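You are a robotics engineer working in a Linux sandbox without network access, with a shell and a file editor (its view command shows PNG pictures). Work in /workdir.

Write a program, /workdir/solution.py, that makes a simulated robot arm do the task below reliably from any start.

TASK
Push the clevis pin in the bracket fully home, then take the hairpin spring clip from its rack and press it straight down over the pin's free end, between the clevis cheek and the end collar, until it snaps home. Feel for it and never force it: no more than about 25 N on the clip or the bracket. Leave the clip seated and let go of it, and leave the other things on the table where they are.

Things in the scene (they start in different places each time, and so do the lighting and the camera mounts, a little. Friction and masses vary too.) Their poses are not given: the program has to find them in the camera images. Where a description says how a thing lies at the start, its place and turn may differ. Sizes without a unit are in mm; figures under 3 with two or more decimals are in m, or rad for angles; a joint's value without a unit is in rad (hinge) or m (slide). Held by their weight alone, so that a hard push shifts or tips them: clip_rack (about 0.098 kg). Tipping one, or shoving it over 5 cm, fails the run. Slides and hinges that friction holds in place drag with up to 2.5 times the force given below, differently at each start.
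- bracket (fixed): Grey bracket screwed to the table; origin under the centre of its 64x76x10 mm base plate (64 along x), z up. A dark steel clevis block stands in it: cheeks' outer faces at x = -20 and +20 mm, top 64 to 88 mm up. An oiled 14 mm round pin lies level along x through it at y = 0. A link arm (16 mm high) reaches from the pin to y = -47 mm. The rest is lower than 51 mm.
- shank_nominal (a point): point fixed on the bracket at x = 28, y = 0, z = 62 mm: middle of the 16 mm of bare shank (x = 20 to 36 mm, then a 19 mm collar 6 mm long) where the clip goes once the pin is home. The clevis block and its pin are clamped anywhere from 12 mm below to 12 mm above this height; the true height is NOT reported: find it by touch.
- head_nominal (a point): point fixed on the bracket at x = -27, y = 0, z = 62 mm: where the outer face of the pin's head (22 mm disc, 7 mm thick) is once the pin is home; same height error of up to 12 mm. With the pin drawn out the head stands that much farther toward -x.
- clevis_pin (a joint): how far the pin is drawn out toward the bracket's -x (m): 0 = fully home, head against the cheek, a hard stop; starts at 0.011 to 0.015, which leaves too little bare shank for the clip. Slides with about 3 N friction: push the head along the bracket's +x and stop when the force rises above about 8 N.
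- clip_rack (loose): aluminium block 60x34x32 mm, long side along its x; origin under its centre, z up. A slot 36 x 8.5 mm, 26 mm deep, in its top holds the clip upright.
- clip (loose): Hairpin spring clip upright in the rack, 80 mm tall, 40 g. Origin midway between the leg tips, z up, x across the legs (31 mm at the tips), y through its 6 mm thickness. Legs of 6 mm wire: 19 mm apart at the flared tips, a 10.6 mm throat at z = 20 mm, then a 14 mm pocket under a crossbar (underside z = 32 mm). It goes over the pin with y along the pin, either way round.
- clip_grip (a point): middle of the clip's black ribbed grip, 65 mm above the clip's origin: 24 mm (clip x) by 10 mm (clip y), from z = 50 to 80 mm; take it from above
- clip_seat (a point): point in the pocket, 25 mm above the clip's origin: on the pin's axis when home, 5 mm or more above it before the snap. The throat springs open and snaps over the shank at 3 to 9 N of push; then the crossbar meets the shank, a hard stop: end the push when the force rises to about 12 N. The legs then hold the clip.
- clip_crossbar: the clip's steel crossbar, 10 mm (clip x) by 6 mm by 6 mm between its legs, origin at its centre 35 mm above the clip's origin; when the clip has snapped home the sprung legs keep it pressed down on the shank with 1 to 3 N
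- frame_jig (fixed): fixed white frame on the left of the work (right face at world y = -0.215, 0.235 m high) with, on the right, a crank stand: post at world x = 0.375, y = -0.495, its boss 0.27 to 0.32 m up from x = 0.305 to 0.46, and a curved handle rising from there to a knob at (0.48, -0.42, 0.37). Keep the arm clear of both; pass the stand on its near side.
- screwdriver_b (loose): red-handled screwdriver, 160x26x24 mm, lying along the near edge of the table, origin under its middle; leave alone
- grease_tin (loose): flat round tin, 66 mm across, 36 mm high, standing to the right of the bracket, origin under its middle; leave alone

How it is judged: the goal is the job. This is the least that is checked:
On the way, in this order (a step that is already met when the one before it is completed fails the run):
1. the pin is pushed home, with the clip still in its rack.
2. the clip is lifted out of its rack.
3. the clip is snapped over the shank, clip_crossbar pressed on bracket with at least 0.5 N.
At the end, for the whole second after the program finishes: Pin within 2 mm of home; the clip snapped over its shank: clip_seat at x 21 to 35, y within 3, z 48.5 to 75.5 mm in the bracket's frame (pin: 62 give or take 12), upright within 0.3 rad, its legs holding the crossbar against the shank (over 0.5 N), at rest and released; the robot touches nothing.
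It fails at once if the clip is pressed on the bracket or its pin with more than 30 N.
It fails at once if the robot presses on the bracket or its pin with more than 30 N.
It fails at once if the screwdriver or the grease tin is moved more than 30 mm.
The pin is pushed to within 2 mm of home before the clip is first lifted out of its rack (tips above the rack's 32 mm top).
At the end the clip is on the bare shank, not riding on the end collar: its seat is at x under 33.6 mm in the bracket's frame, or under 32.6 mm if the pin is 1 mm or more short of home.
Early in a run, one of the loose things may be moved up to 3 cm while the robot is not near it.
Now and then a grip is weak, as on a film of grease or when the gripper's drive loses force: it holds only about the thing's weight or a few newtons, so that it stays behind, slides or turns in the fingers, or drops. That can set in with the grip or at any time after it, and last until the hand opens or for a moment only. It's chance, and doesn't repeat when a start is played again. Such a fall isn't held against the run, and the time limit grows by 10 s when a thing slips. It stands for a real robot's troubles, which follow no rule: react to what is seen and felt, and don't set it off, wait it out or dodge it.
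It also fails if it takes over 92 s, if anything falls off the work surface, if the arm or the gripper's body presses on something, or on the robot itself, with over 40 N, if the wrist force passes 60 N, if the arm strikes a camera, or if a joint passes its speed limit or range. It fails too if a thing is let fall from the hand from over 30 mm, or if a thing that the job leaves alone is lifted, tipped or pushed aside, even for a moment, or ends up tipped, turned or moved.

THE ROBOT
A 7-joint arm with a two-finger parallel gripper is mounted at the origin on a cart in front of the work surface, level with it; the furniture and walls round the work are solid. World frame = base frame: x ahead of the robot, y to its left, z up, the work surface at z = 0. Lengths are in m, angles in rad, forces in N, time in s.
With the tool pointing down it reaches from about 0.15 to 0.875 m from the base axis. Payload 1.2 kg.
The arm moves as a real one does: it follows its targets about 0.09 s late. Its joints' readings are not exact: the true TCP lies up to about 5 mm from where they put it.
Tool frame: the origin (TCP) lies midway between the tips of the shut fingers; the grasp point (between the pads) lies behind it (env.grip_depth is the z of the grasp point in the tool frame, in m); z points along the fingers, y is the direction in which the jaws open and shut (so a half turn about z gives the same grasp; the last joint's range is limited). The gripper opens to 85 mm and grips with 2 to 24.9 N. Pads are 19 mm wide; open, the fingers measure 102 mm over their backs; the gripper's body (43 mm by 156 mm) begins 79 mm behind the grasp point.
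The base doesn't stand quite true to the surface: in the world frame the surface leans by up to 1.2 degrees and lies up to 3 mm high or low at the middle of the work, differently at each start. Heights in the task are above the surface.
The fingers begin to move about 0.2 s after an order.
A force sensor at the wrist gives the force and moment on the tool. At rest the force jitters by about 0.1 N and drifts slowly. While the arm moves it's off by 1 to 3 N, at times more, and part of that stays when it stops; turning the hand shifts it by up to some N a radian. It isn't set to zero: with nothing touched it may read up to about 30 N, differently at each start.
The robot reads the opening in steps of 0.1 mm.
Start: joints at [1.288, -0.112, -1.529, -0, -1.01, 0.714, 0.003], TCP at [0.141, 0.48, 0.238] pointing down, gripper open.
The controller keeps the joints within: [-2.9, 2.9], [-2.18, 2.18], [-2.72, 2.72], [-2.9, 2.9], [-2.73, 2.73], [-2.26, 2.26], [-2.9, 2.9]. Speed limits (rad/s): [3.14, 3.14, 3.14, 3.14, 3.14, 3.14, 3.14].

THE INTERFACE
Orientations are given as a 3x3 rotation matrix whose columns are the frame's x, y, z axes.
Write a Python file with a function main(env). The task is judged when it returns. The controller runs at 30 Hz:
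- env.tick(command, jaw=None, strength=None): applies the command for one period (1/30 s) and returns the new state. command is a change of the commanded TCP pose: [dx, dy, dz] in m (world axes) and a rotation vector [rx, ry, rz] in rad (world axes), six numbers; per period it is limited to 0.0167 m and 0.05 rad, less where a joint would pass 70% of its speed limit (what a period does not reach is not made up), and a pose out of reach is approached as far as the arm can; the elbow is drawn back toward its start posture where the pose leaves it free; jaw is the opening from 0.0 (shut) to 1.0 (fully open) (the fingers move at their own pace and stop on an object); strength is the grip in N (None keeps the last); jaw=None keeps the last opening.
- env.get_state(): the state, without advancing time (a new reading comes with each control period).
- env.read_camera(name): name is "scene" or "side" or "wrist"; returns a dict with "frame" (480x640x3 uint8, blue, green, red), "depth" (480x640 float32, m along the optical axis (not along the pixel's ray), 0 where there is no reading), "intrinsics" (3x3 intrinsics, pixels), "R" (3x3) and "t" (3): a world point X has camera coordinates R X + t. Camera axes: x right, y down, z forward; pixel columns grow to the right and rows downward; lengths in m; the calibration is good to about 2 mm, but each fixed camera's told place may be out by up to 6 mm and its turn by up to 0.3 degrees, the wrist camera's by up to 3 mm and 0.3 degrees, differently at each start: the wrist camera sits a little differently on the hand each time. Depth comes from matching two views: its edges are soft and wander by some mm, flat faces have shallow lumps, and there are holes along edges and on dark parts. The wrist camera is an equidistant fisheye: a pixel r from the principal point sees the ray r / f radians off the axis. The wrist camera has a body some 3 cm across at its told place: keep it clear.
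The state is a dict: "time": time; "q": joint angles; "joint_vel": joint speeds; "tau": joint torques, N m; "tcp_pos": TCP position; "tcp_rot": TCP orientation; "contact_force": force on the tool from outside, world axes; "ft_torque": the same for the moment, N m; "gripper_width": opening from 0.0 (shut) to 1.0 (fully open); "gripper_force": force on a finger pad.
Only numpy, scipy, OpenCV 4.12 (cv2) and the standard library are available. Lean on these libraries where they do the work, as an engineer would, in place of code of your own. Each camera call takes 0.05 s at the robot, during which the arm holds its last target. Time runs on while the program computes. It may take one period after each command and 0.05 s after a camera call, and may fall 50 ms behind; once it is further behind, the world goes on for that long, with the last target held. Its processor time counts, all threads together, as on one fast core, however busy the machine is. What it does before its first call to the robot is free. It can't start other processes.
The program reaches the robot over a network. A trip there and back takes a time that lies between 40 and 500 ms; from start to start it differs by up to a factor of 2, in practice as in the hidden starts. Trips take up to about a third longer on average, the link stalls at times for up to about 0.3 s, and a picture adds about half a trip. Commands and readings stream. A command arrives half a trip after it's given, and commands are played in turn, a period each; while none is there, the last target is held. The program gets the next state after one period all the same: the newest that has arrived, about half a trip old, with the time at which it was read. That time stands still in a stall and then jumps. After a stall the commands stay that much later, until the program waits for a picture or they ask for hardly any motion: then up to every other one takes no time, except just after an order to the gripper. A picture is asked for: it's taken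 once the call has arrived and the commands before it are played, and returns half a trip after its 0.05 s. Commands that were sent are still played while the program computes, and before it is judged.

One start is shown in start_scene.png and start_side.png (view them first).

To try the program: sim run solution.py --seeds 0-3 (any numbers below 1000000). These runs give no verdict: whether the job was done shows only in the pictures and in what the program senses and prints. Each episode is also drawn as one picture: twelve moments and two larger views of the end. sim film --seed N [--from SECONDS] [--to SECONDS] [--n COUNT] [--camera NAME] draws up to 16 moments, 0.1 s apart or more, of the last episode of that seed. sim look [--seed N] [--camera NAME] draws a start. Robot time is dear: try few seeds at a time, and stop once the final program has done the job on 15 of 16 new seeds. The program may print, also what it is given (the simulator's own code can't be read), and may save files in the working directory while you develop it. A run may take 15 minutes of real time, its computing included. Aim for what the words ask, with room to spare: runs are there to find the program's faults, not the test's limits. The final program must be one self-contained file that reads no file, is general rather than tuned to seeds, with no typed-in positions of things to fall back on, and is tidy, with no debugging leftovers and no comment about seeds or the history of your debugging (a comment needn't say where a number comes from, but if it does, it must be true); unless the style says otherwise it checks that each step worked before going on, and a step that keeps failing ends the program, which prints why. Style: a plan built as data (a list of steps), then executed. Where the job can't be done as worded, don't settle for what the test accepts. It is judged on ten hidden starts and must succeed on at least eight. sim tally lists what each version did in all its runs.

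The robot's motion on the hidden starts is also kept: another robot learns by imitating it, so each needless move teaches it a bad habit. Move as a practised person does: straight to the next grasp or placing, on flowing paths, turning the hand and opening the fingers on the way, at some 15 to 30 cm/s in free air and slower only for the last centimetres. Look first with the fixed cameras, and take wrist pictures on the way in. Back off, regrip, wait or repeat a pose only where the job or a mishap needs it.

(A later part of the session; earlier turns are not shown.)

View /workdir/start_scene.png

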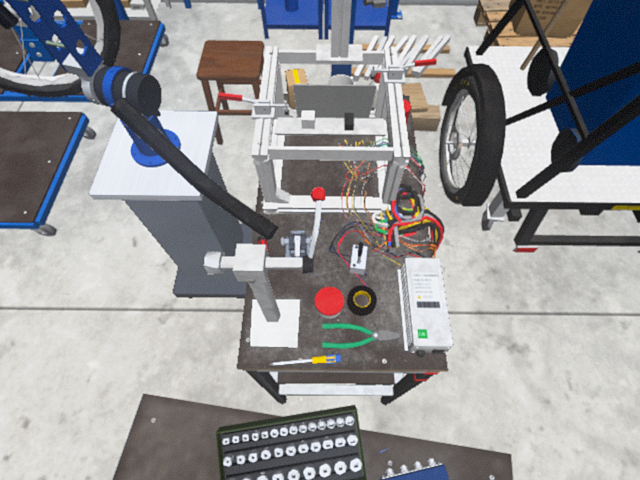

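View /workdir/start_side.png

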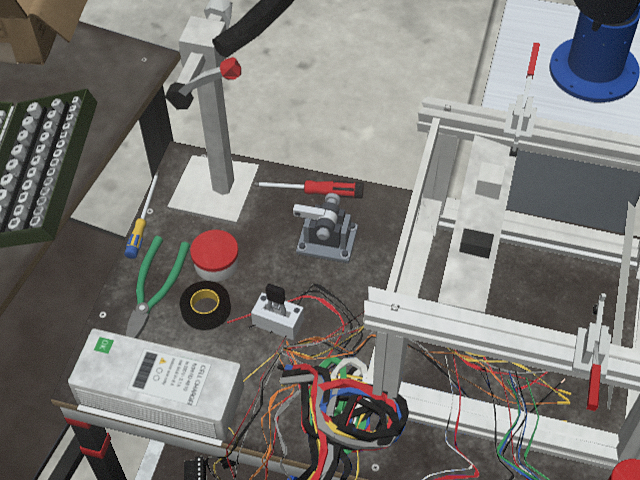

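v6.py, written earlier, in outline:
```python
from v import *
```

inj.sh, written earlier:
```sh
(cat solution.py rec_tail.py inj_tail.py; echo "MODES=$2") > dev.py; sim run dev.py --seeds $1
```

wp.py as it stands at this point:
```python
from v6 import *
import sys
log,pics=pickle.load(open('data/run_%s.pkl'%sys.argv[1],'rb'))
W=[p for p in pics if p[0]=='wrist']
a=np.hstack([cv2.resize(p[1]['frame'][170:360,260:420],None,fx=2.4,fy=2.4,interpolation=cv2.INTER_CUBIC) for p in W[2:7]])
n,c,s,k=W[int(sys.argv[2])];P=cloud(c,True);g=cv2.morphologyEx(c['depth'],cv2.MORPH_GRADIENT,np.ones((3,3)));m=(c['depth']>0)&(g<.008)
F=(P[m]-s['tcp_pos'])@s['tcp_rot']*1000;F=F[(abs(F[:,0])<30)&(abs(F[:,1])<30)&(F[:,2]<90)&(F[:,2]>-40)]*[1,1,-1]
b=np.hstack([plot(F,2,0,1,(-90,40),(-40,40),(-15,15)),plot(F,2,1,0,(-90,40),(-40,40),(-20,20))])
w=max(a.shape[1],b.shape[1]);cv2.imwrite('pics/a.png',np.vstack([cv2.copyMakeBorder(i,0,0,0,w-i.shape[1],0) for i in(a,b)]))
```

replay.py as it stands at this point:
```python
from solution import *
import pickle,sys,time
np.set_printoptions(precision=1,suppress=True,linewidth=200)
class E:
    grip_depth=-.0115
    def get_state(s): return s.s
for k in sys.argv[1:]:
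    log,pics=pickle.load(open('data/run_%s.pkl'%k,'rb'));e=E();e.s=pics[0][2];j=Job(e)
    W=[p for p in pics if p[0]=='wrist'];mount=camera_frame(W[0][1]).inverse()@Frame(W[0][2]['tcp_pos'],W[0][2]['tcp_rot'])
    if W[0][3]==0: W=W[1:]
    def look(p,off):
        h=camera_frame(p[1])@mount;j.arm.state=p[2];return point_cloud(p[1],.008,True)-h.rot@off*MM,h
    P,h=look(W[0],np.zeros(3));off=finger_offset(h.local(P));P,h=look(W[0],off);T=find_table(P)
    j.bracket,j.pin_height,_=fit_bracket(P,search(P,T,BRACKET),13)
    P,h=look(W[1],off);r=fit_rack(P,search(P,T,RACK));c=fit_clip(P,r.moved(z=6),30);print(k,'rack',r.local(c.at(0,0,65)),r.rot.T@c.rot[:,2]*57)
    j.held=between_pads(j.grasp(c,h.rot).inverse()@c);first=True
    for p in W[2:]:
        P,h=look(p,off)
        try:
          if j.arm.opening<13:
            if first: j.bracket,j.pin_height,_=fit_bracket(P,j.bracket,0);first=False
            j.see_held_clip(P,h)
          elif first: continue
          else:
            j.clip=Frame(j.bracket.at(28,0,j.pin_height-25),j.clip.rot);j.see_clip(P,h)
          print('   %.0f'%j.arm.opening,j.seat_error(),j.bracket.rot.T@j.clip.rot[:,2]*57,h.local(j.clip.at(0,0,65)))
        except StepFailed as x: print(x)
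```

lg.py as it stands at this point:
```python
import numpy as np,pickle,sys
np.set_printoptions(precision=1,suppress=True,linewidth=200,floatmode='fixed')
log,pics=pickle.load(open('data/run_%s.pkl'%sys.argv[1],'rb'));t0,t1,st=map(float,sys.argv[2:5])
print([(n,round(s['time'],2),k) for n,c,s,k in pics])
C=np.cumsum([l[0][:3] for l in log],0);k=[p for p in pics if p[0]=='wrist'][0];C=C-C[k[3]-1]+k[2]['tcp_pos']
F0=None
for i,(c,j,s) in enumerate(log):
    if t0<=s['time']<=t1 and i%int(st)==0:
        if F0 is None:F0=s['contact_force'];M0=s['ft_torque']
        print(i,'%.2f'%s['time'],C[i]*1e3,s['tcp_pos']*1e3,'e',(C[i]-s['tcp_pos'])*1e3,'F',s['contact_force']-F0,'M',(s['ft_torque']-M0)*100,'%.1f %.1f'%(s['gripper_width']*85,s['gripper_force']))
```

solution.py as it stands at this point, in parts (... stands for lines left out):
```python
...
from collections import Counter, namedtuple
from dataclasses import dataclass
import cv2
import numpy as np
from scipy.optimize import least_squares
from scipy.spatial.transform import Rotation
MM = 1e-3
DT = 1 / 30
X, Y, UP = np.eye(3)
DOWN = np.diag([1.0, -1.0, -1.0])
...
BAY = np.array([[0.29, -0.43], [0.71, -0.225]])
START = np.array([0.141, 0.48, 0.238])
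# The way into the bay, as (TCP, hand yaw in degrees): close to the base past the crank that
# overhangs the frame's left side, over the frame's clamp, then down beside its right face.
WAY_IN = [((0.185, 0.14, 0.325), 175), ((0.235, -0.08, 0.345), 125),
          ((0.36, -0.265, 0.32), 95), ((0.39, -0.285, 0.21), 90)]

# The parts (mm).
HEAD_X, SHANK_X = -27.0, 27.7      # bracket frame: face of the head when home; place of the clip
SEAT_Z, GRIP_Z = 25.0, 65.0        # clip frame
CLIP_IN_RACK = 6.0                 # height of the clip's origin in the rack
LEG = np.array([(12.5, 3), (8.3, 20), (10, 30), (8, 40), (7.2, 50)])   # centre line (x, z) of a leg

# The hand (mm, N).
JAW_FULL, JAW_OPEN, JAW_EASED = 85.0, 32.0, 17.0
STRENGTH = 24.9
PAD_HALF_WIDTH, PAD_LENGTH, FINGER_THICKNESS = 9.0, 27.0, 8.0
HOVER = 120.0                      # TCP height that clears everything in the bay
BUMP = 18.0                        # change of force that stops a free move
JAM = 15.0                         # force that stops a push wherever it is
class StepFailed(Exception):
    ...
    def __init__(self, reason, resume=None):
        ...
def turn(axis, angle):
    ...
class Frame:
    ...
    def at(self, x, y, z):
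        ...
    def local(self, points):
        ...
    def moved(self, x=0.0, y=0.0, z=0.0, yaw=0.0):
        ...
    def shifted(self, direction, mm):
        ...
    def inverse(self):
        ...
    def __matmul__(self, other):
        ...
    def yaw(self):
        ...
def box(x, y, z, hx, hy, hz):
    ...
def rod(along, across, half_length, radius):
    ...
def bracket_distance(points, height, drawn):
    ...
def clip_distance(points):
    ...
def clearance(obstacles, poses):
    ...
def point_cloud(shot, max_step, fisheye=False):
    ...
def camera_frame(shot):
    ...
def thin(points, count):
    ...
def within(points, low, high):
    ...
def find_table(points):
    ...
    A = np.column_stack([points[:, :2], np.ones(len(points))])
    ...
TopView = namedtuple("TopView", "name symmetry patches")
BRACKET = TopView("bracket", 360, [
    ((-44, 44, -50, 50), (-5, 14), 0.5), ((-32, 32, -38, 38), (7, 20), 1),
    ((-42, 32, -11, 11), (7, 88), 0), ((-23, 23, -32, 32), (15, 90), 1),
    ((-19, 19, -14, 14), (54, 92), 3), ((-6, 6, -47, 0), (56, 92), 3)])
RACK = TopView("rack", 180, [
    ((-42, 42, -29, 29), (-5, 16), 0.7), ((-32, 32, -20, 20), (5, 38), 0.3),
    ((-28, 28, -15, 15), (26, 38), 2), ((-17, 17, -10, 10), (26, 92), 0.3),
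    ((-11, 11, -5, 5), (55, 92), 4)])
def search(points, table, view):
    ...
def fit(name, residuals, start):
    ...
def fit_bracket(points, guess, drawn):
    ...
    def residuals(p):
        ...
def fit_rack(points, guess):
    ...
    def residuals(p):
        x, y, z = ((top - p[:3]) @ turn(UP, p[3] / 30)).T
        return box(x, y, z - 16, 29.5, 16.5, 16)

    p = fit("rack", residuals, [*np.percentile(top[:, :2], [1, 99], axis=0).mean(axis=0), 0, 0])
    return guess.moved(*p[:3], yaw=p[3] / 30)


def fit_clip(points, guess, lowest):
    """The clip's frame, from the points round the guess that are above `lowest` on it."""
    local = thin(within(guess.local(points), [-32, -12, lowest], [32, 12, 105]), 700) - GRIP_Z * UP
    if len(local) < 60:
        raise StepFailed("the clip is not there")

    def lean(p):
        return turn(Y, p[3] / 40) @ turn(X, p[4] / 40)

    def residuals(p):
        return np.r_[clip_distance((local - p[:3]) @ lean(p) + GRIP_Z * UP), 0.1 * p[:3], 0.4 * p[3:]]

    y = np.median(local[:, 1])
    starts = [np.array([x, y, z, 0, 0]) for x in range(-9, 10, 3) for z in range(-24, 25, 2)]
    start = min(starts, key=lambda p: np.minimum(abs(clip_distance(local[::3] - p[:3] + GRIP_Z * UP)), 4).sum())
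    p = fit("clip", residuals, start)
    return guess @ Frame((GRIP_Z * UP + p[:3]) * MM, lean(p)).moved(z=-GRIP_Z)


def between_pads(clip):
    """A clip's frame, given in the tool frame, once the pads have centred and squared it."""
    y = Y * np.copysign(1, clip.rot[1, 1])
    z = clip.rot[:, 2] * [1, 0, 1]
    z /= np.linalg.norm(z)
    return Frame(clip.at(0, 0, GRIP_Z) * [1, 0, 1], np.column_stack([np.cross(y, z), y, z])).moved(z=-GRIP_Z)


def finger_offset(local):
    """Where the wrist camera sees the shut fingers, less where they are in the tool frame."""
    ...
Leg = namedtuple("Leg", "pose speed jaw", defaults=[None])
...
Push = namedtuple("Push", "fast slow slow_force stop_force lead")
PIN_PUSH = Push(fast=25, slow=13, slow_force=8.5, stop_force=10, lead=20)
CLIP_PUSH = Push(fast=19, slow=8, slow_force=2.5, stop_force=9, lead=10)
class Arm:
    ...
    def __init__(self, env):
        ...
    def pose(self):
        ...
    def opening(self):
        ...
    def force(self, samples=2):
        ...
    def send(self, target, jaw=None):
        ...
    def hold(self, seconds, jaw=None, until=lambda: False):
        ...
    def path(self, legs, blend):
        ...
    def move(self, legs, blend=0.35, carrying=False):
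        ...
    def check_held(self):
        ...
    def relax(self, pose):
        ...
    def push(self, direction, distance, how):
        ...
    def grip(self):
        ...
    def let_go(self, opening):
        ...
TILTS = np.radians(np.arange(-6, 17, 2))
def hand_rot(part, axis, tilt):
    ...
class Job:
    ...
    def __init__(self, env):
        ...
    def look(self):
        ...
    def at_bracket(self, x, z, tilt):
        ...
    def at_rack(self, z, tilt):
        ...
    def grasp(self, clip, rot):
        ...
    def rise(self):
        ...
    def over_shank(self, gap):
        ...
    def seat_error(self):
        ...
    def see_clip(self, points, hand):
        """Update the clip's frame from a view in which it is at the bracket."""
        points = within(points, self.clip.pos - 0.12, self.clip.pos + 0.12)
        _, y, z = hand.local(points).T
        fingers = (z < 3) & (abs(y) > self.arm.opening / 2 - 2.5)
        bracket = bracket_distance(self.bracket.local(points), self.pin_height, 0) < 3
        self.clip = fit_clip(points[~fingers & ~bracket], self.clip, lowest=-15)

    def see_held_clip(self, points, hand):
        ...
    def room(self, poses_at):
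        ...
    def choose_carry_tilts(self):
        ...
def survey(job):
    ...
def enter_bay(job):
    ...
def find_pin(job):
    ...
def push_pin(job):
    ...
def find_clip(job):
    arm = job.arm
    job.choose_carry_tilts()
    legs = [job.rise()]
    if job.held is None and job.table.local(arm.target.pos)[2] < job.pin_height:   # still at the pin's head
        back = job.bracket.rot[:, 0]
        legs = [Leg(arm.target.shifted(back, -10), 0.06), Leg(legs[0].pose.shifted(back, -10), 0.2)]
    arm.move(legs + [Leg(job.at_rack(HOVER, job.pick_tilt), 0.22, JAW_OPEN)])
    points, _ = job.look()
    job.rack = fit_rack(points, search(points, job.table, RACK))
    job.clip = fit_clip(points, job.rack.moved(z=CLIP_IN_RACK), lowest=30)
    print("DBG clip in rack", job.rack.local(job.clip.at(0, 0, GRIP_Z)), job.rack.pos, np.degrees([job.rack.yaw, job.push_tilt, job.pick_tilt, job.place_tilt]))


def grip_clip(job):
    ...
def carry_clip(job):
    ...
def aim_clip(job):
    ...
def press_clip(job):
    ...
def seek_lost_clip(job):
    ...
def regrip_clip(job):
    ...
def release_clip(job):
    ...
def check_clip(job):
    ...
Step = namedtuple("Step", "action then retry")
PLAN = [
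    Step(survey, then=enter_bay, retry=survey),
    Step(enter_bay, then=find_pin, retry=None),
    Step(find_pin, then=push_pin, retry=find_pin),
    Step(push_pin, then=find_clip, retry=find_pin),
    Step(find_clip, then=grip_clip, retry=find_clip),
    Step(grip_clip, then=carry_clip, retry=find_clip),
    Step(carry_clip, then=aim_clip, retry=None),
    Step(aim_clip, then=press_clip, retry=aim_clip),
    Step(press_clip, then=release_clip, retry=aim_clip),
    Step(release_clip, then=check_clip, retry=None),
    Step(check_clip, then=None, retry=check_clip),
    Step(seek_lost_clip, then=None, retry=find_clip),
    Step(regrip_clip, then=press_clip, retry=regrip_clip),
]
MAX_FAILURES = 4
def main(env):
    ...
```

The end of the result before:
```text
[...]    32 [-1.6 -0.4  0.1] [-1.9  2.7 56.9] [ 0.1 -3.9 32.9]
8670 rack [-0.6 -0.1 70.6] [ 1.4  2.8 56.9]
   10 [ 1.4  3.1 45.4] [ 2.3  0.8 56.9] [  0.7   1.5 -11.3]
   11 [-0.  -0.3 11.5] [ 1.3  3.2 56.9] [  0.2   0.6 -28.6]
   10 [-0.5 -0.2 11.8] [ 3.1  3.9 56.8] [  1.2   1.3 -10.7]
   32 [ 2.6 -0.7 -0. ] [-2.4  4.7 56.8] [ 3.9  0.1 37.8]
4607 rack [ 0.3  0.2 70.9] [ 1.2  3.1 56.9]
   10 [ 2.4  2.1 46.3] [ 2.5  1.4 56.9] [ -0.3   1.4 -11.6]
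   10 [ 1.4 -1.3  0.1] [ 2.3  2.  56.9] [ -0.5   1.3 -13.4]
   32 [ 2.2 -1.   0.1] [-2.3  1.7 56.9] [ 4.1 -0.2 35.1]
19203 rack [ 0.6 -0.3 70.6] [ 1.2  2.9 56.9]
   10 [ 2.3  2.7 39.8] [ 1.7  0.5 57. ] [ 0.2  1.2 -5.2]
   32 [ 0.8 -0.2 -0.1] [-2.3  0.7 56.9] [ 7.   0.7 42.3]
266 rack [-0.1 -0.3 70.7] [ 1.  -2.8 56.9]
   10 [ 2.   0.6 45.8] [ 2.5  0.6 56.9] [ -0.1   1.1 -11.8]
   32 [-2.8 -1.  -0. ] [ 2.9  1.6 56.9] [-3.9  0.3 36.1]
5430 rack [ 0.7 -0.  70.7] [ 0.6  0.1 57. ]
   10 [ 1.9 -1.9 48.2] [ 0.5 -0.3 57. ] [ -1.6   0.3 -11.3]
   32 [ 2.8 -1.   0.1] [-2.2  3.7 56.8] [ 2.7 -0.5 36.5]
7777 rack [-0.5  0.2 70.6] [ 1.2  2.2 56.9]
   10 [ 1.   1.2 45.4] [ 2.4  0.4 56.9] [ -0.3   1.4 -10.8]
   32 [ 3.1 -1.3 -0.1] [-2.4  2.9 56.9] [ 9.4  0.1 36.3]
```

```bash
cd /workdir; cat > dbg.py <<'E'
import solution,sys,numpy as np,cv2
from v6 import plot
ims=[];f0=solution.fit_clip
def f(points,guess,lowest):
    L=solution.within(guess.local(points),[-32,-12,lowest],[32,12,105]);c=f0(points,guess,lowest);M=c.local(L*1e-3@guess.rot.T+guess.pos)
    if len(ims)<10: ims.append(np.vstack([np.hstack([plot(Q,2,0,1,(-20,110),(-30,30),(-8,8),4),plot(Q,2,1,0,(-20,110),(-20,20),(-20,20),4)]) for Q in(L,M)]))
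    return c
solution.fit_clip=f
sys.argv=['','12916'];exec(open('replay.py').read().replace('W[2:]','W[2:4]'))
sys.argv=['','7777'];exec(open('replay.py').read())
cv2.imwrite('pics/a.png',np.hstack([ims[i] for i in(1,2,4,5)]))
E
python3 dbg.py
```

View /workdir/pics/a.png

```text
12916 rack [-1.2 -0.3 70.7] [ 0.7  2.5 56.9]
   10 [ 0.8  1.1 46.4] [ 0.7  0.6 57. ] [  0.4  -0.1 -11.2]
   10 [ 2.9  2.5 29.8] [ 2.  -0.1 57. ] [  0.7   0.7 -27.9]
7777 rack [-0.5  0.2 70.6] [ 1.2  2.2 56.9]
   10 [ 1.   1.2 45.4] [ 2.4  0.4 56.9] [ -0.3   1.4 -10.8]
   32 [ 3.1 -1.3 -0.1] [-2.4  2.9 56.9] [ 9.4  0.1 36.3]
```

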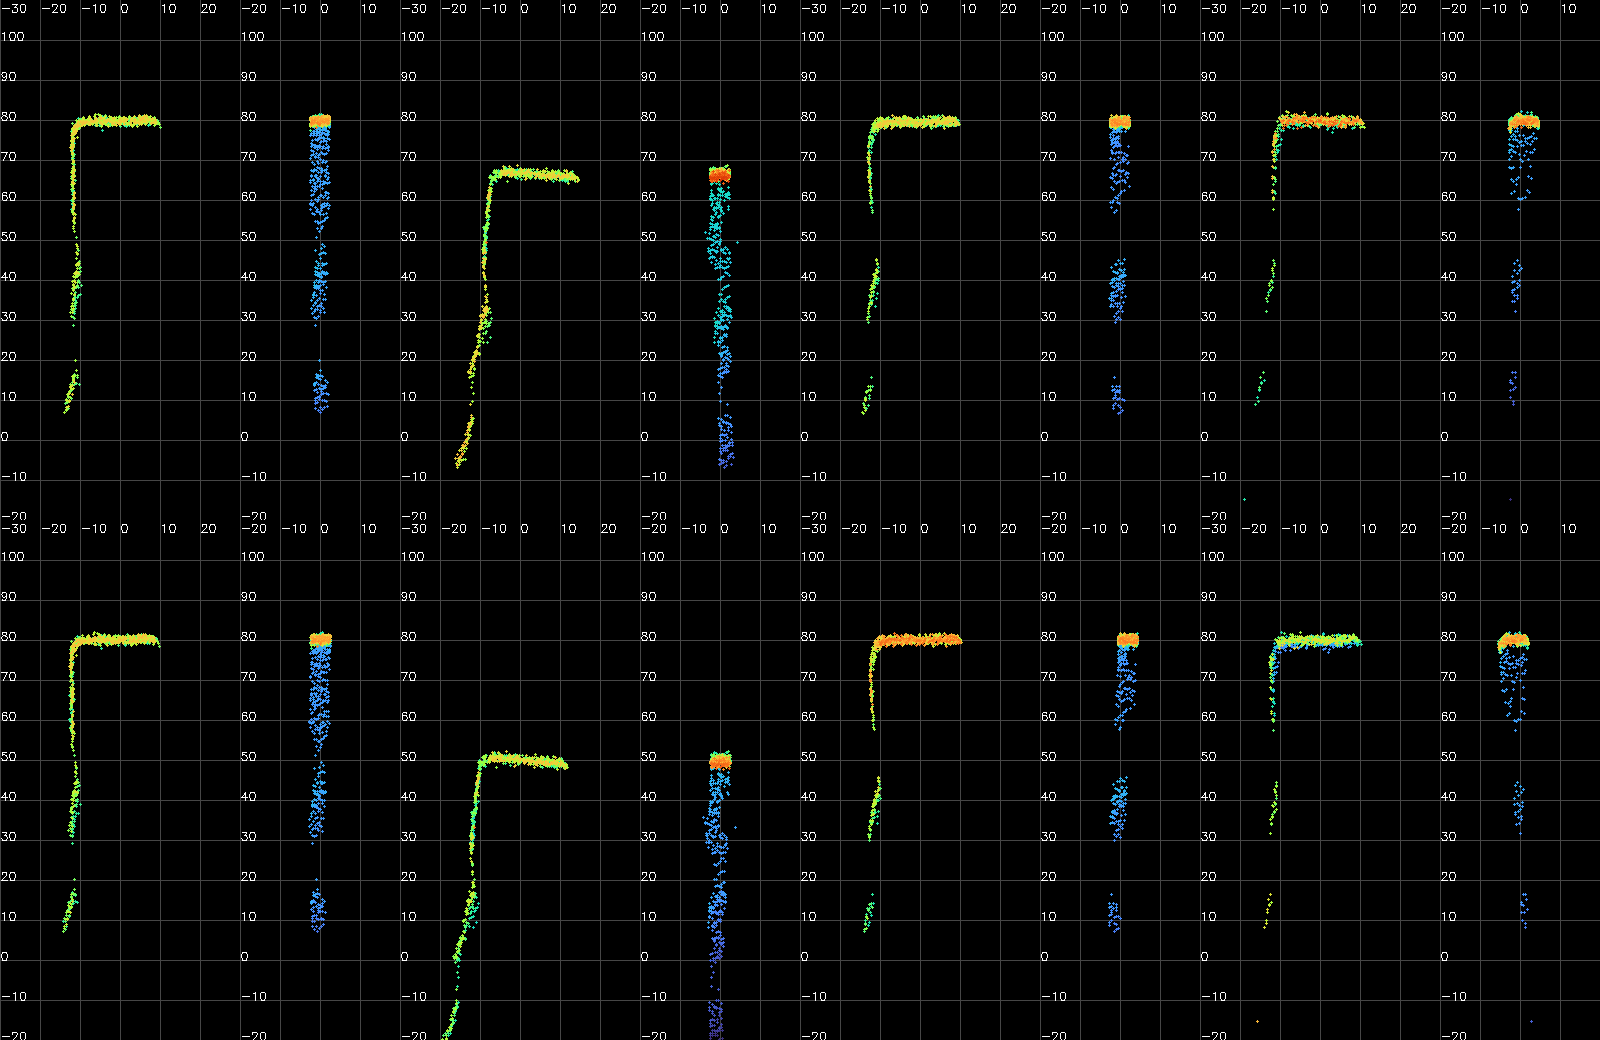

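```bash
cd /workdir; python3 - <<'E'
s=open('solution.py').read()
i=s.index('def fit_clip');j=s.index('def between_pads')
s=s[:i]+'''def fit_clip(points, guess, lowest):
    """The clip's frame, from the points round the guess that are above `lowest` on it.

    Its plane comes from a line through the points seen edge on, its place in the plane from its outline.
    """
    local = thin(within(guess.local(points), [-32, -12, lowest], [32, 12, 105]), 700) - GRIP_Z * UP
    if len(local) < 60:
        raise StepFailed("the clip is not there")
    along_z, along_y, z0, y0 = cv2.fitLine(np.float32(local[:, [2, 1]]), cv2.DIST_HUBER, 3, 0.01, 0.001).ravel()
    slope = np.clip(along_y / along_z, -0.3, 0.3)
    plane = Frame((y0 - slope * z0) * Y * MM, turn(X, -np.arctan(slope)))
    local = plane.local(local * MM)
    height = np.percentile(local[:, 2], 90)
    top = local[abs(local[:, 2] - height) < 3]

    def residuals(p):
        return clip_distance((local - [p[0], 0, p[1]]) @ turn(Y, p[2] / 40) + GRIP_Z * UP)

    p = fit("clip", residuals, [np.median(top[:, 0]), height - 15.5, 0])
    in_plane = Frame(np.array([p[0], 0, p[1]]) * MM, turn(Y, p[2] / 40))
    return (guess.moved(z=GRIP_Z) @ plane @ in_plane).moved(z=-GRIP_Z)


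'''+s[j:]
s=s.replace("top = local[abs(local[:, 2] - height) < 3]","top = local[local[:, 2] > height - 3]")
open('solution.py','w').write(s)
E
python3 replay.py 12916 8808 8670 4607 19203 266 5430 7777 8483 631 3935 6463
```

```text
12916 rack [-1.2 -1.8 70.6] [ 0.7  0.7 57. ]
   10 [ 1.5  1.2 46.4] [-0.2  0.5 57. ] [  0.4   0.  -11.2]
   10 [ 3.  -0.7 -0.1] [ 0.9  5.4 56.7] [ 5.7 -0.1  1.9]
   10 [ 2.3 -1.   4.5] [ 0.5  6.7 56.6] [ 5.8 -0.3  2.1]
   10 [ 6.5 -0.4 -0.1] [ 0.9  6.1 56.7] [ 5.7 -0.2  2.1]
   10 [ 6.6 -0.9  2.6] [ 0.5  8.7 56.3] [ 5.3 -0.1  2.4]
   10 [ 6.5 -0.8  0.9] [ 0.5  7.7 56.5] [ 5.5 -0.1  2.3]
   10 [ 6.8 -0.6 -0. ] [ 0.2  6.6 56.6] [ 5.4 -0.   2.2]
   10 [ 5.3 -0.6  0.2] [ 0.4  9.9 56.1] [4.8 0.1 2.5]
   10 [ 5.3 -0.7  0.1] [ 0.4  9.5 56.2] [ 4.9 -0.2  2.6]
   10 [ 6.8 -0.4  0. ] [ 0.2  7.3 56.5] [4.9 0.  2.5]
8808 rack [ 0.3 -1.1 70.6] [ 1.   0.1 57. ]
   10 [ 1.8  1.7 45.9] [-0.5  3.6 56.9] [ -0.7   0.3 -11. ]
   10 [ 2.4 -1.1  0.1] [-1.4  2.1 56.9] [ -0.4   0.2 -19.8]
   32 [ 0.8 -1.3  0.1] [-3.   4.  56.8] [ 0.1 -2.3 33. ]
8670 rack [-0.5 -1.5 70.6] [ 1.3  1.9 57. ]
   10 [ 2.4  3.3 45.4] [-1.   0.6 57. ] [  0.7   0.2 -11.3]
   11 [ 0.8 -0.1 11.5] [-0.6  3.  56.9] [  0.2   0.1 -28.6]
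   10 [ 0.8  0.2 11.7] [-0.4  3.4 56.9] [  1.3   0.1 -10.7]
   32 [ 2.4 -0.6 -0.1] [-0.6  4.7 56.8] [ 4.   1.1 37.9]
4607 rack [ 0.4 -1.  70.8] [ 1.5  1.4 57. ]
   10 [ 3.4  2.3 46.3] [-0.5  1.1 57. ] [ -0.3   0.2 -11.6]
   10 [ 2.2 -1.1  0.1] [-0.6  1.7 57. ] [ -0.5   0.1 -13.5]
   32 [ 1.6 -0.8 -0. ] [ 0.1  1.5 57. ] [ 4.1  0.8 35.2]
19203 rack [ 0.8 -6.4 71.7] [ 0.6 16.4 54.6]
   10 [ 2.9  2.8 39.8] [-0.7  0.4 57. ] [ 0.2  0.1 -5.2]
   32 [ 1.5 -0.2 -0.2] [-0.9  0.8 57. ] [ 7.1  2.3 42.4]
266 rack [-0.   0.5 70.6] [ 1.  -0.7 57. ]
   10 [ 2.6  0.7 45.8] [ 0.   0.4 57. ] [ -0.1   0.  -11.8]
   32 [-1.7 -0.6 -0.1] [ 0.5  1.  57. ] [-3.9 -0.3 36.1]
5430 rack [ 1.  -1.7 70.6] [ 1.   0.4 57. ]
   10 [ 2.2 -1.9 48.2] [-0.2 -0.4 57. ] [ -1.6   0.1 -11.4]
   32 [ 1.5 -0.5 -0.1] [ 0.6  3.  56.9] [ 2.7  0.1 36.6]
7777 rack [-0.2 -5.4 71.5] [ 1.3 16.4 54.6]
   10 [ 2.1  1.4 45.4] [-0.6  0.2 57. ] [ -0.3   0.3 -10.8]
   32 [ 3.  -1.2 -0.3] [-0.3  3.  56.9] [ 9.6  1.5 36.4]
8483 rack [-0.  -0.9 70.3] [ 1.4  0.3 57. ]
   10 [ 2.2  2.4 45. ] [-0.6  0.4 57. ] [ -0.    0.1 -11. ]
   32 [-0.2 -0.9 -0.3] [ 0.2  0.4 57. ] [-0.9  0.9 36.5]
631 rack [ 0.5 -1.3 70.7] [ 0.8 -0.1 57. ]
   10 [ 2.8  2.6 46.4] [-0.3  0.2 57. ] [ -0.    0.1 -11.5]
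   32 [ 1.3 -0.9 -0. ] [ 0.1  1.5 57. ] [ 5.9 -0.1 36.5]
3935 rack [-0.5 -0.2 70.8] [ 1.  -0.6 57. ]
   10 [ 3.  1. 46.] [-0.5  0.6 57. ] [  0.1   0.2 -11.7]
   32 [ 0.8 -0.3  0. ] [ 0.5  0.6 57. ] [ 1.6  0.1 36.4]
6463 rack [ 0.1 -1.  70.4] [ 2.   2.4 56.9]
   10 [ 0.   2.8 46.9] [-0.3  0.5 57. ] [  1.   -0.  -11.3]
   32 [-0.6 -0.5 -0.1] [ 1.3  0.8 57. ] [ 1.1 -0.6 36.6]
```

```bash
cd /workdir; python3 - <<'E'
s=open('solution.py').read()
def rep(a,b):
    global s
    assert s.count(a)==1,(a,s.count(a)); s=s.replace(a,b)
rep('''def fit_clip(points, guess, lowest):
    """The clip's frame, from the points round the guess that are above `lowest` on it.
''','''def clip_in_rack(points, rack):
    """The frame of the clip standing in the rack, from the top of its grip."""
    tall = within(rack.local(points), [-25, -14, 60], [25, 14, 105])
    if len(tall) < 30:
        raise StepFailed("the clip is not in its rack")
    top = tall[tall[:, 2] > np.percentile(tall[:, 2], 90) - 2.5]
    print("DBG top", len(top), np.ptp(top, axis=0))
    return rack.moved(*np.percentile(top[:, :2], [3, 97], axis=0).mean(axis=0), np.median(top[:, 2]) - TOP_Z)


def fit_clip(points, guess):
    """The clip's frame, from the points round the guess.
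''')
rep("[-32, -12, lowest]","[-32, -12, -15]");rep(", self.clip, lowest=-15)",", self.clip)")
rep("fit_clip(points, job.rack.moved(z=CLIP_IN_RACK), lowest=30)","clip_in_rack(points, job.rack)")
rep("SEAT_Z, GRIP_Z = 25.0, 65.0        # clip frame\nCLIP_IN_RACK = 6.0                 # height of the clip's origin in the rack\n","SEAT_Z, GRIP_Z, TOP_Z = 25.0, 65.0, 80.0   # clip frame\n")
rep("height - 15.5","height - (TOP_Z - GRIP_Z)")
open('solution.py','w').write(s)
E
sed -i 's/fit_clip(P,r.moved(z=6),30)/clip_in_rack(P,r)/' replay.py; python3 replay.py 12916 8808 8670 4607 19203 266 5430 7777 8483 631 3935 6463 2563| grep -E 'rack|DBG' | paste - -
sh inj.sh 11,8,10,12 "{12916:('press_clip',8,8,11.),266:('aim_clip',0,12,12.),5430:('press_clip',0,999,10.6),6463:('carry_clip',0,999,'weak')}"
```

```text
DBG top 443 [22.2  8.9  3.8]	12916 rack [-1.9 -1.2 70.5] [ 0.  0. 57.]
DBG top 455 [21.1  8.7  3.4]	8808 rack [-1.2 -0.9 70.5] [ 0.  0. 57.]
DBG top 507 [21.8  8.7  4.1]	8670 rack [-1.3 -0.8 70.5] [-0.  0. 57.]
DBG top 450 [21.2  8.2  3.9]	4607 rack [-0.9 -0.3 70.8] [ 0. -0. 57.]
DBG top 476 [22.2  8.6  3.6]	19203 rack [-0.4 -0.8 70.4] [ 0.  0. 57.]
DBG top 452 [20.9  8.4  3.4]	266 rack [-1.6  0.4 70.5] [ 0.  0. 57.]
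DBG top 428 [21.7  7.9  3.7]	5430 rack [-0.5 -1.4 70.6] [ 0.  0. 57.]
DBG top 465 [21.2  8.   3.3]	7777 rack [-1.8 -0.3 70.5] [ 0. -0. 57.]
DBG top 482 [20.7  8.3  3.4]	8483 rack [-1.4 -0.3 70.2] [ 0.  0. 57.]
DBG top 502 [22.2  8.6  3.9]	631 rack [-0.7 -1.3 70.7] [ 0.  0. 57.]
DBG top 487 [22.1  8.3  3.6]	3935 rack [-1.8 -0.3 70.7] [-0. -0. 57.]
DBG top 425 [20.9  8.8  3.7]	6463 rack [-1.6 -0.1 70.3] [-0.  0. 57.]
DBG top 434 [20.   7.8  3.9]	2563 rack [-1.4  0.7 70.5] [ 0.  0. 57.]
seed 11: ran (22.0 s, 0.37 s of it while the program computed)
  peaks (forces smoothed over 0.04 s; joint_speed as a share of its limit): {'wrist_N': 18.61, 'joint_speed': 0.42}
  printed:
    mode ('press_clip', 8, 8, 11.0)
    id 12916
    DBG top 463 [22.4032  8.7751  3.8925]
    DBG clip in rack [-1.6839 -0.6112 70.506 ] [ 0.5757 -0.3403 -0.0062] [81.9725 10.      8.      8.    ]
    DBG aim [-1.3504 -0.1619  0.9419] [ 0.4397 -0.3434 -0.0066] -0.5654789548293904 51.05192884884905 0.9689060510338623 held [ 0.5784 -0.0314 24.8005] [ 2.7428  0.1584 -0.0898]
    DBG press -13.256997207673265 True
    DBG short [-0.8098 -0.8861 -0.09  ]
    DBG final -0.9356789614781214 -0.7857256679237546 -0.06123220827524989 17.68827658118127
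    check_clip failed at 19.2 s: the clip does not sit straight on the bare shank
    DBG final -1.3923758012845653 -1.012818572714518 -0.067812727055788 18.226807929867228
    check_clip failed at 19.7 s: the clip does not sit straight on the bare shank
    DBG final -0.8323977562372704 -1.0099888669555956 0.017909896578721884 18.186848520207104
    check_clip failed at 20.1 s: the clip does not sit straight on the bare shank
    DBG final -1.2771145554886587 -0.791789794552461 -0.07082860232127075 17.99178453985812
    check_clip failed at 20.6 s: the clip does not sit straight on the bare shank
    Giving up: the clip does not sit straight on the bare shank.
seed 8: ran (23.64 s, 0.57 s of it while the program computed)
  peaks (forces smoothed over 0.04 s; joint_speed as a share of its limit): {'wrist_N': 12.64, 'joint_speed': 0.42}
  printed:
    mode ('aim_clip', 0, 12, 12.0)
    id 266
    DBG top 456 [21.9881  7.8307  3.8001]
    DBG clip in rack [-1.7073  0.4035 70.5654] [ 0.5293 -0.274  -0.0044] [108.5421   4.       0.       0.    ]
    DBG aim [-1.6945  0.0017  0.7284] [ 0.4324 -0.2947 -0.0033] 7.031862427866487 63.05390354003881 0.7629736446994915 held [ 1.5873  0.0624 25.3411] [ 1.0335  2.0967 -1.4625]
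    DBG press 4.008932441805449 False
    press_clip failed at 17.2 s: the clip slipped out of the fingers
    seek_lost_clip failed at 18.5 s: the clip is not there
    find_clip failed at 19.7 s: the clip is not in its rack
    find_clip failed at 20.5 s: the clip is not in its rack
    find_clip failed at 21.4 s: the clip is not in its rack
    find_clip failed at 22.3 s: the clip is not in its rack
    Giving up: the clip is not in its rack.
seed 10: ran (28.34 s, 0.33 s of it while the program computed)
  peaks (forces smoothed over 0.04 s; joint_speed as a share of its limit): {'wrist_N': 13.16, 'joint_speed': 0.42}
  printed:
    mode ('press_clip', 0, 999, 10.6)
    id 5430
    DBG top 435 [20.9834  7.4263  3.6421]
    DBG clip in rack [-0.6701 -1.5127 70.5943] [ 0.5546 -0.2862 -0.003 ] [112.3208  12.       4.       4.    ]
    DBG aim [-1.151   0.3278  0.3573] [ 0.425  -0.3693 -0.0014] -18.051367094506315 62.063676114580254 -0.8713802039266589 held [ 0.3526  0.1569 24.6644] [2.1125 3.0734 0.36  ]
    DBG press 4.008461252203311 False
    DBG short [ 1.7143  2.8641 11.4521]
    press_clip failed at 18.0 s: the clip slid in the fingers instead of snapping
    regrip_clip failed at 20.3 s: the fingers have no firm hold of the clip
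    regrip_clip failed at 22.5 s: the fingers have no firm hold of the clip
    regrip_clip failed at 24.7 s: the fingers have no firm hold of the clip
    regrip_clip failed at 26.8 s: the fingers have no firm hold of the clip
    Giving up: the fingers have no firm hold of the clip.
seed 12: ran (20.74 s, 0.25 s of it while the program computed)
  peaks (forces smoothed over 0.04 s; joint_speed as a share of its limit): {'wrist_N': 13.21, 'joint_speed': 0.41}
  printed:
    mode ('carry_clip', 0, 999, 'weak')
    id 6463
    DBG top 450 [21.0054  8.9766  3.7221]
    DBG clip in rack [-1.3745  0.3484 70.4407] [ 0.6007 -0.2768 -0.0016] [73.0592  8.      4.      4.    ]
    DBG aim [-0.728  -0.1048  0.394 ] [ 0.4435 -0.3351 -0.0026] 4.65736415205581 59.32528526388378 0.41040629547228646 held [ 1.7158  0.0928 24.5482] [-0.5851  1.6628 -3.294 ]
    DBG press 4.017191350993382 False
    DBG short [ 0.6082 -0.9495 -0.3303]
    DBG final -0.39733043313154326 -0.637892191387411 -0.17781545784186648 3.3059703157687914
    The pin is home and the clip is seated.
seed 8 drawn, picture: /workdir/pics/film_41_8.png
seed 10 drawn, picture: /workdir/pics/film_41_10.png
seed 11 drawn, picture: /workdir/pics/film_41_11.png
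seed 12 drawn, picture: /workdir/pics/film_41_12.png
4 run
```

```bash
cd /workdir; sim film --seed 10 --camera wrist --from 14.6 --to 20.4 --n 16; sim film --seed 8 --camera wrist --from 13.5 --to 18.5 --n 12; python3 - <<'E'
import pickle,numpy as np,cv2
ims=[]
for k,idx in(('5430',(-2,-1)),('12916',(5,6,7)),('266',(-5,))):
    log,pics=pickle.load(open('data/run_%s.pkl'%k,'rb'))
    for i in idx: ims.append(cv2.resize(pics[i][1]['frame'][140:400,240:440],None,fx=1.6,fy=1.6))
cv2.imwrite('pics/a.png',np.hstack(ims))
E
ls -t pics | head -4
```

```text
picture: /workdir/pics/part_1_10.png
picture: /workdir/pics/part_2_8.png
a.png
part_2_8.png
part_1_10.png
film_41_12.png
```

View /workdir/pics/a.png

View /workdir/pics/part_1_10.png

View /workdir/pics/part_2_8.png

```bash
cd /workdir; sed -i "s/k=\[p for p in pics if p\[0\]=='wrist'\]\[0\]/k=[p for p in pics if p[0]=='wrist'][1]/" lg.py; python3 lg.py 5430 15 20.4 4; python3 replay.py 5430 12916
```

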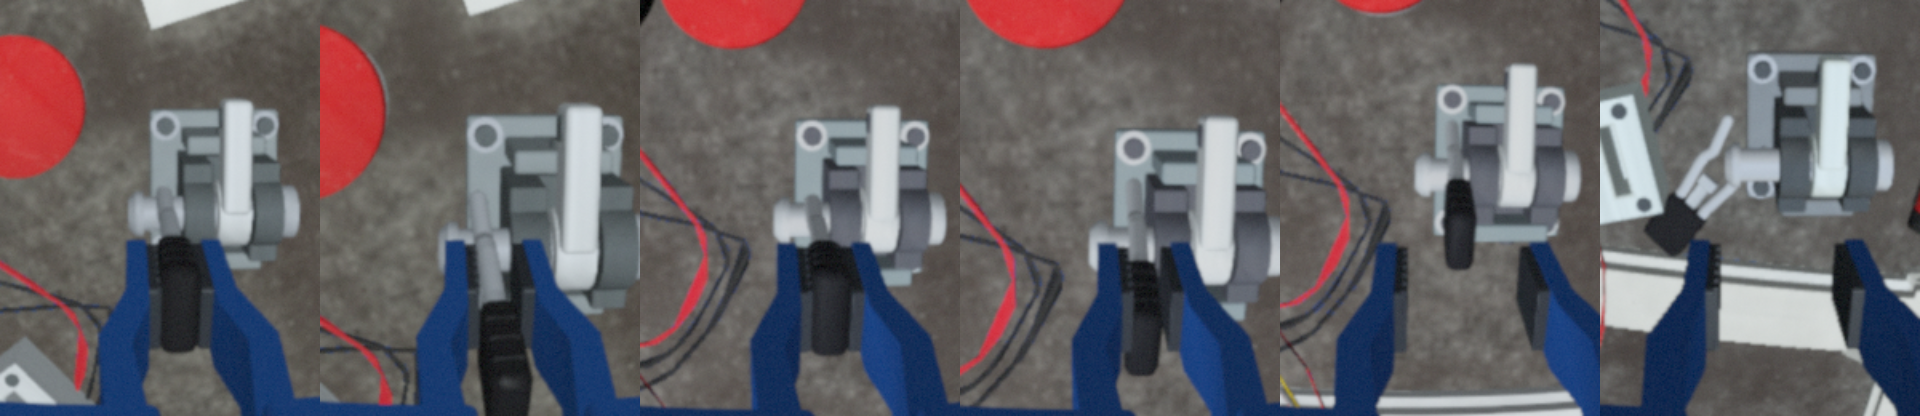

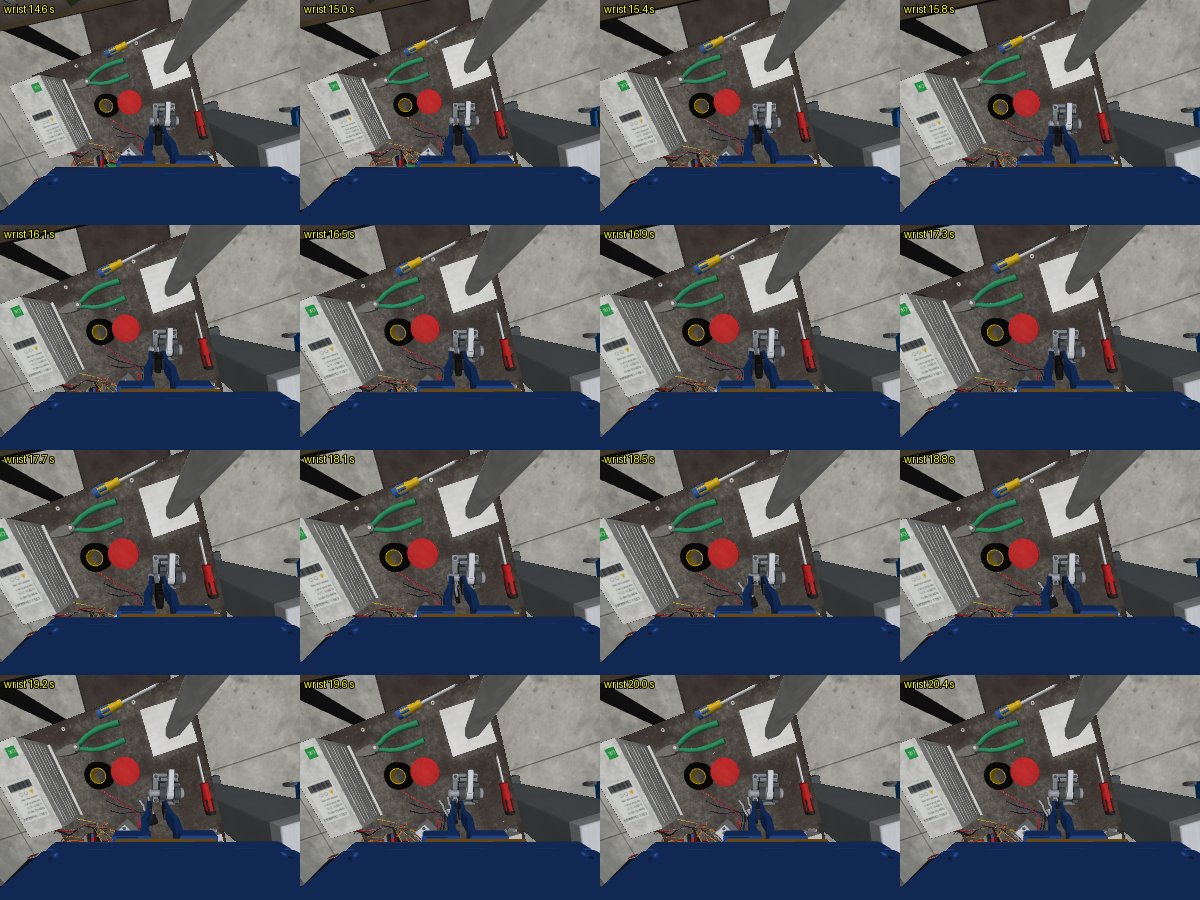

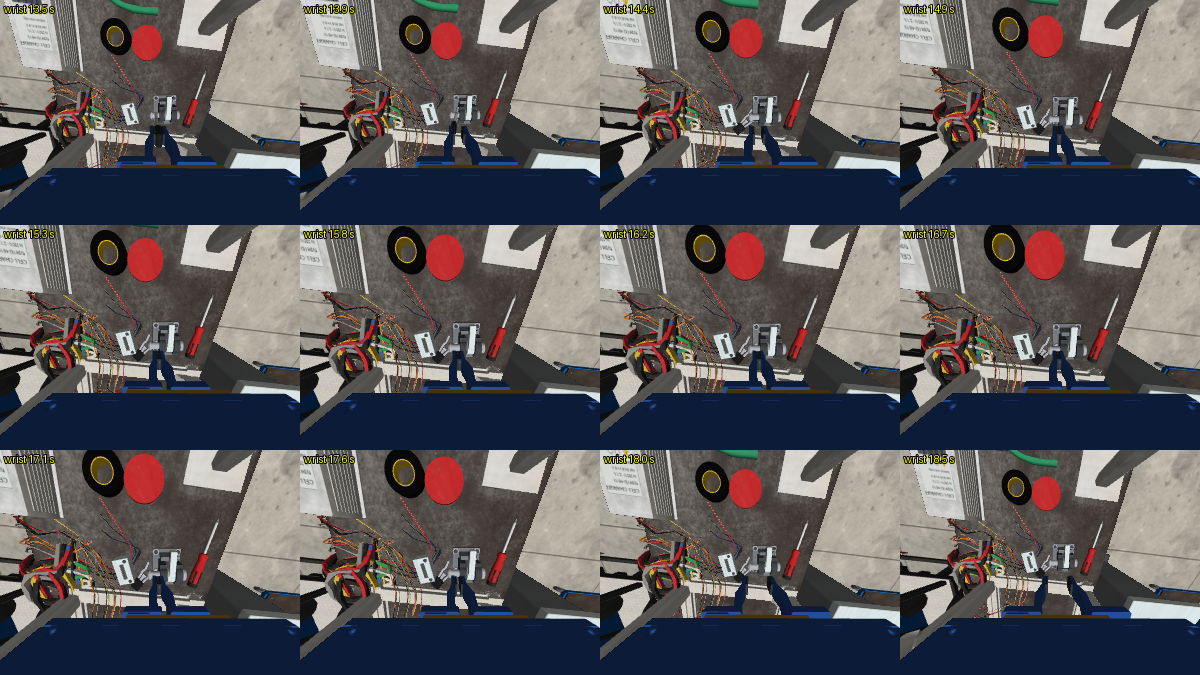

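```text
[('side', 0.23, 0), ('scene', 0.55, 0), ('wrist', 0.89, 0), ('wrist', 5.94, 136), ('wrist', 10.95, 274), ('wrist', 14.62, 371), ('wrist', 18.03, 461)]
380 15.02 [ 453.6 -381.3  119.3] [ 455.5 -380.7  132.5] e [ -1.9  -0.6 -13.3] F [0.0 0.0 0.0] M [0.0 0.0 0.0] 9.9 24.9
384 15.16 [ 453.3 -381.2  114.9] [ 455.5 -380.9  128.2] e [ -2.2  -0.4 -13.3] F [ 0.5 -0.0  0.6] M [-0.8  0.0  0.7] 10.5 0.0
388 15.29 [ 453.3 -381.2  114.1] [ 454.4 -380.2  120.0] e [-1.1 -1.0 -5.8] F [-0.2  0.5 -0.1] M [-0.2  0.9  0.9] 10.6 0.0
392 15.43 [ 453.2 -381.2  111.6] [ 453.6 -380.3  114.6] e [-0.3 -0.8 -3.0] F [0.2 0.2 0.3] M [0.5 0.5 0.1] 10.6 0.0
396 15.55 [ 453.2 -381.1  109.1] [ 453.6 -381.2  114.1] e [-0.4  0.0 -5.0] F [0.4 0.0 0.4] M [-0.7  0.0  0.2] 10.6 0.0
400 15.68 [ 453.1 -381.1  106.5] [ 453.2 -381.5  112.1] e [-0.1  0.4 -5.5] F [-0.3 -0.2  0.8] M [-0.8  0.5  0.7] 10.6 0.0
404 15.82 [ 453.0 -381.1  104.0] [ 453.0 -381.8  109.5] e [ 0.1  0.7 -5.5] F [ 0.3 -0.2  0.6] M [-1.7 -0.2  1.4] 10.6 0.2
408 15.94 [ 453.0 -381.0  101.5] [ 453.0 -381.9  107.3] e [-0.0  0.8 -5.8] F [ 0.2 -0.2  1.2] M [-2.1 -2.1 -0.3] 10.6 0.3
412 16.08 [ 452.9 -381.0   98.9] [ 453.0 -381.9  104.6] e [-0.0  0.8 -5.6] F [ 0.4 -0.3  1.5] M [-3.5 -3.1  0.5] 10.6 0.4
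416 16.23 [ 452.9 -381.0   96.4] [ 452.9 -381.8  101.7] e [-0.1  0.9 -5.3] F [ 0.5 -0.2  1.7] M [-3.3 -3.1  0.4] 10.6 0.4
420 16.36 [ 452.8 -380.9   93.9] [ 453.0 -381.8   99.1] e [-0.2  0.9 -5.3] F [ 0.1 -0.1  1.4] M [-3.1 -2.6  0.7] 10.6 0.4
424 16.49 [ 452.7 -380.9   91.5] [ 453.0 -381.6   96.5] e [-0.3  0.7 -5.0] F [ 0.4 -0.0  1.1] M [-3.3 -2.6  0.8] 10.6 0.3
428 16.63 [ 452.7 -380.9   90.0] [ 453.0 -381.3   94.1] e [-0.3  0.4 -4.0] F [ 0.1 -0.0  1.3] M [-2.9 -2.3 -0.4] 10.6 0.3
432 16.76 [ 452.7 -380.9   89.0] [ 452.8 -381.1   91.8] e [-0.1  0.2 -2.8] F [0.2 0.1 1.4] M [-3.1 -2.1  0.6] 10.6 0.4
436 16.88 [ 452.7 -380.9   87.9] [ 452.6 -380.8   90.1] e [ 0.0 -0.0 -2.2] F [ 0.1 -0.0  1.5] M [-2.4 -1.7  0.6] 10.6 0.4
440 17.02 [ 452.6 -380.8   86.8] [ 452.5 -380.7   89.1] e [ 0.1 -0.1 -2.2] F [0.2 0.0 1.4] M [-2.9 -2.2  0.8] 10.6 0.4
444 17.15 [ 452.6 -380.8   85.8] [ 452.4 -380.6   88.0] e [ 0.2 -0.2 -2.2] F [-0.0 -0.1  1.4] M [-3.0 -2.3  0.8] 10.6 0.3
448 17.27 [ 452.6 -380.8   84.7] [ 452.4 -380.6   86.9] e [ 0.2 -0.3 -2.2] F [-0.1  0.0  1.0] M [-1.9 -1.3  0.5] 10.6 0.2
452 17.43 [ 452.5 -380.8   83.6] [ 452.2 -380.5   85.5] e [ 0.3 -0.3 -1.8] F [ 0.3 -0.3  0.8] M [-0.8 -0.3  0.2] 10.6 0.1
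456 17.54 [ 452.6 -380.8   85.0] [ 452.3 -380.5   84.5] e [ 0.3 -0.3  0.5] F [-0.0  0.1  0.4] M [ 0.2 -0.2  0.1] 10.6 0.0
460 17.69 [ 452.6 -380.8   85.7] [ 452.4 -380.6   83.5] e [ 0.2 -0.2  2.2] F [-0.2 -0.0  0.4] M [-0.3 -0.1  0.4] 10.6 0.0
464 18.20 [ 452.6 -380.8   85.7] [ 451.5 -380.0   82.9] e [ 1.1 -0.8  2.8] F [ 0.1 -0.3  0.3] M [-0.3 -0.5 -0.2] 10.6 0.0
468 18.33 [ 452.6 -380.8   85.7] [ 451.6 -380.1   83.1] e [ 1.0 -0.7  2.5] F [ 0.0 -0.1  0.4] M [0.1 0.5 0.1] 10.6 0.0
472 18.48 [ 452.6 -380.8   85.7] [ 452.1 -380.5   83.8] e [ 0.5 -0.4  1.8] F [-0.1 -0.2  0.3] M [-0.3 -0.1  1.0] 11.5 0.0
476 18.62 [ 452.7 -380.6   85.9] [ 452.4 -380.7   84.6] e [0.3 0.1 1.4] F [-0.1 -0.0  0.1] M [-0.0  0.3  0.6] 16.6 0.0
480 18.75 [ 454.3 -376.0   90.1] [ 452.5 -380.8   85.0] e [1.7 4.8 5.0] F [-0.1 -0.0  0.1] M [-0.3 -0.4 -0.6] 17.0 0.0
484 18.87 [ 456.7 -368.9   96.5] [ 452.5 -380.7   85.4] e [ 4.3 11.8 11.1] F [ 0.1  0.0 -0.0] M [-0.6 -0.6 -0.7] 17.0 0.0
488 19.01 [ 457.6 -366.3   98.9] [ 451.5 -378.9   88.9] e [ 6.1 12.6 10.0] F [-0.4 -0.8 -0.2] M [-6.0  5.0 -0.1] 17.0 0.0
492 19.14 [ 457.6 -366.3   98.9] [ 455.9 -370.7   95.9] e [1.7 4.5 3.0] F [-0.5  0.4  0.1] M [ 0.8  1.5 -0.4] 17.0 0.0
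496 19.27 [ 457.6 -366.3   98.9] [ 460.2 -364.1   99.1] e [-2.6 -2.2 -0.2] F [0.7 0.7 0.4] M [ 5.2 -5.2  0.9] 17.0 0.0
500 19.41 [ 457.6 -366.3   98.9] [ 458.7 -365.3   99.2] e [-1.1 -1.0 -0.2] F [ 0.0 -0.1  0.5] M [ 0.2 -0.1 -0.4] 17.0 0.0
504 19.54 [ 457.6 -366.3   98.9] [ 457.7 -366.6   99.1] e [-0.1  0.3 -0.2] F [ 0.1 -0.2  0.6] M [-1.1  0.7  0.3] 9.0 0.0
508 19.68 [ 457.6 -366.3   98.9] [ 457.0 -367.4   99.1] e [ 0.6  1.1 -0.2] F [0.1 0.2 0.3] M [-0.3 -0.1  0.1] 0.5 0.0
512 19.81 [ 457.6 -366.3   98.9] [ 457.1 -367.3   99.1] e [ 0.6  1.0 -0.2] F [-0.1  0.0  0.5] M [-0.4  0.3 -0.0] 0.5 0.0
516 19.94 [ 457.6 -366.3   98.9] [ 457.1 -367.3   99.1] e [ 0.6  1.0 -0.2] F [-0.0 -0.1  0.2] M [-0.6  0.4  0.2] 0.5 0.0
520 20.07 [ 457.6 -366.3   98.9] [ 457.1 -367.3   99.1] e [ 0.6  1.0 -0.2] F [-0.0 -0.1  0.2] M [-0.3  0.7  0.3] 0.5 0.0
524 20.21 [ 457.6 -366.3   98.9] [ 457.1 -367.3   99.1] e [ 0.6  1.0 -0.2] F [-0.0  0.0  0.4] M [-0.9  0.9  0.7] 0.5 0.0
528 20.34 [ 457.6 -366.3   98.9] [ 457.1 -367.3   99.1] e [ 0.6  1.0 -0.2] F [ 0.1 -0.0  0.3] M [-0.6 -0.1  0.1] 0.5 0.0
DBG top 435 [21.   7.4  3.6]
5430 rack [-0.7 -1.5 70.6] [ 0.  0. 57.]
   10 [ 1.9 -2.1 48.6] [-0.1  0.1 57. ] [  0.4   0.1 -11.2]
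   11 [ 1.7  2.8 11.5] [-2.3 17.5 54.2] [ 13.9   0.2 -28.1]
DBG top 463 [22.4  8.8  3.9]
12916 rack [-1.7 -0.6 70.5] [-0. -0. 57.]
   10 [ 1.8 -0.3 46.6] [-0.2  0.4 57. ] [  0.9  -0.  -11.4]
   9 [-0.8 -0.9 -0.1] [ 0.8 16.5 54.6] [15.5 -0.5  2. ]
   32 [-0.9 -0.8 -0. ] [ 0.3 17.3 54.3] [ 4.6 -2.8 50.7]
   32 [-1.3 -1.1 -0. ] [ 0.8 17.8 54.1] [ 7.7 -0.8 50.3]
   32 [-0.8 -1.1  0. ] [ 0.8 17.8 54.2] [ 7.9 -0.  50.2]
   32 [-1.2 -0.8 -0. ] [ 0.8 17.6 54.2] [ 8.1 -0.7 50.3]
```

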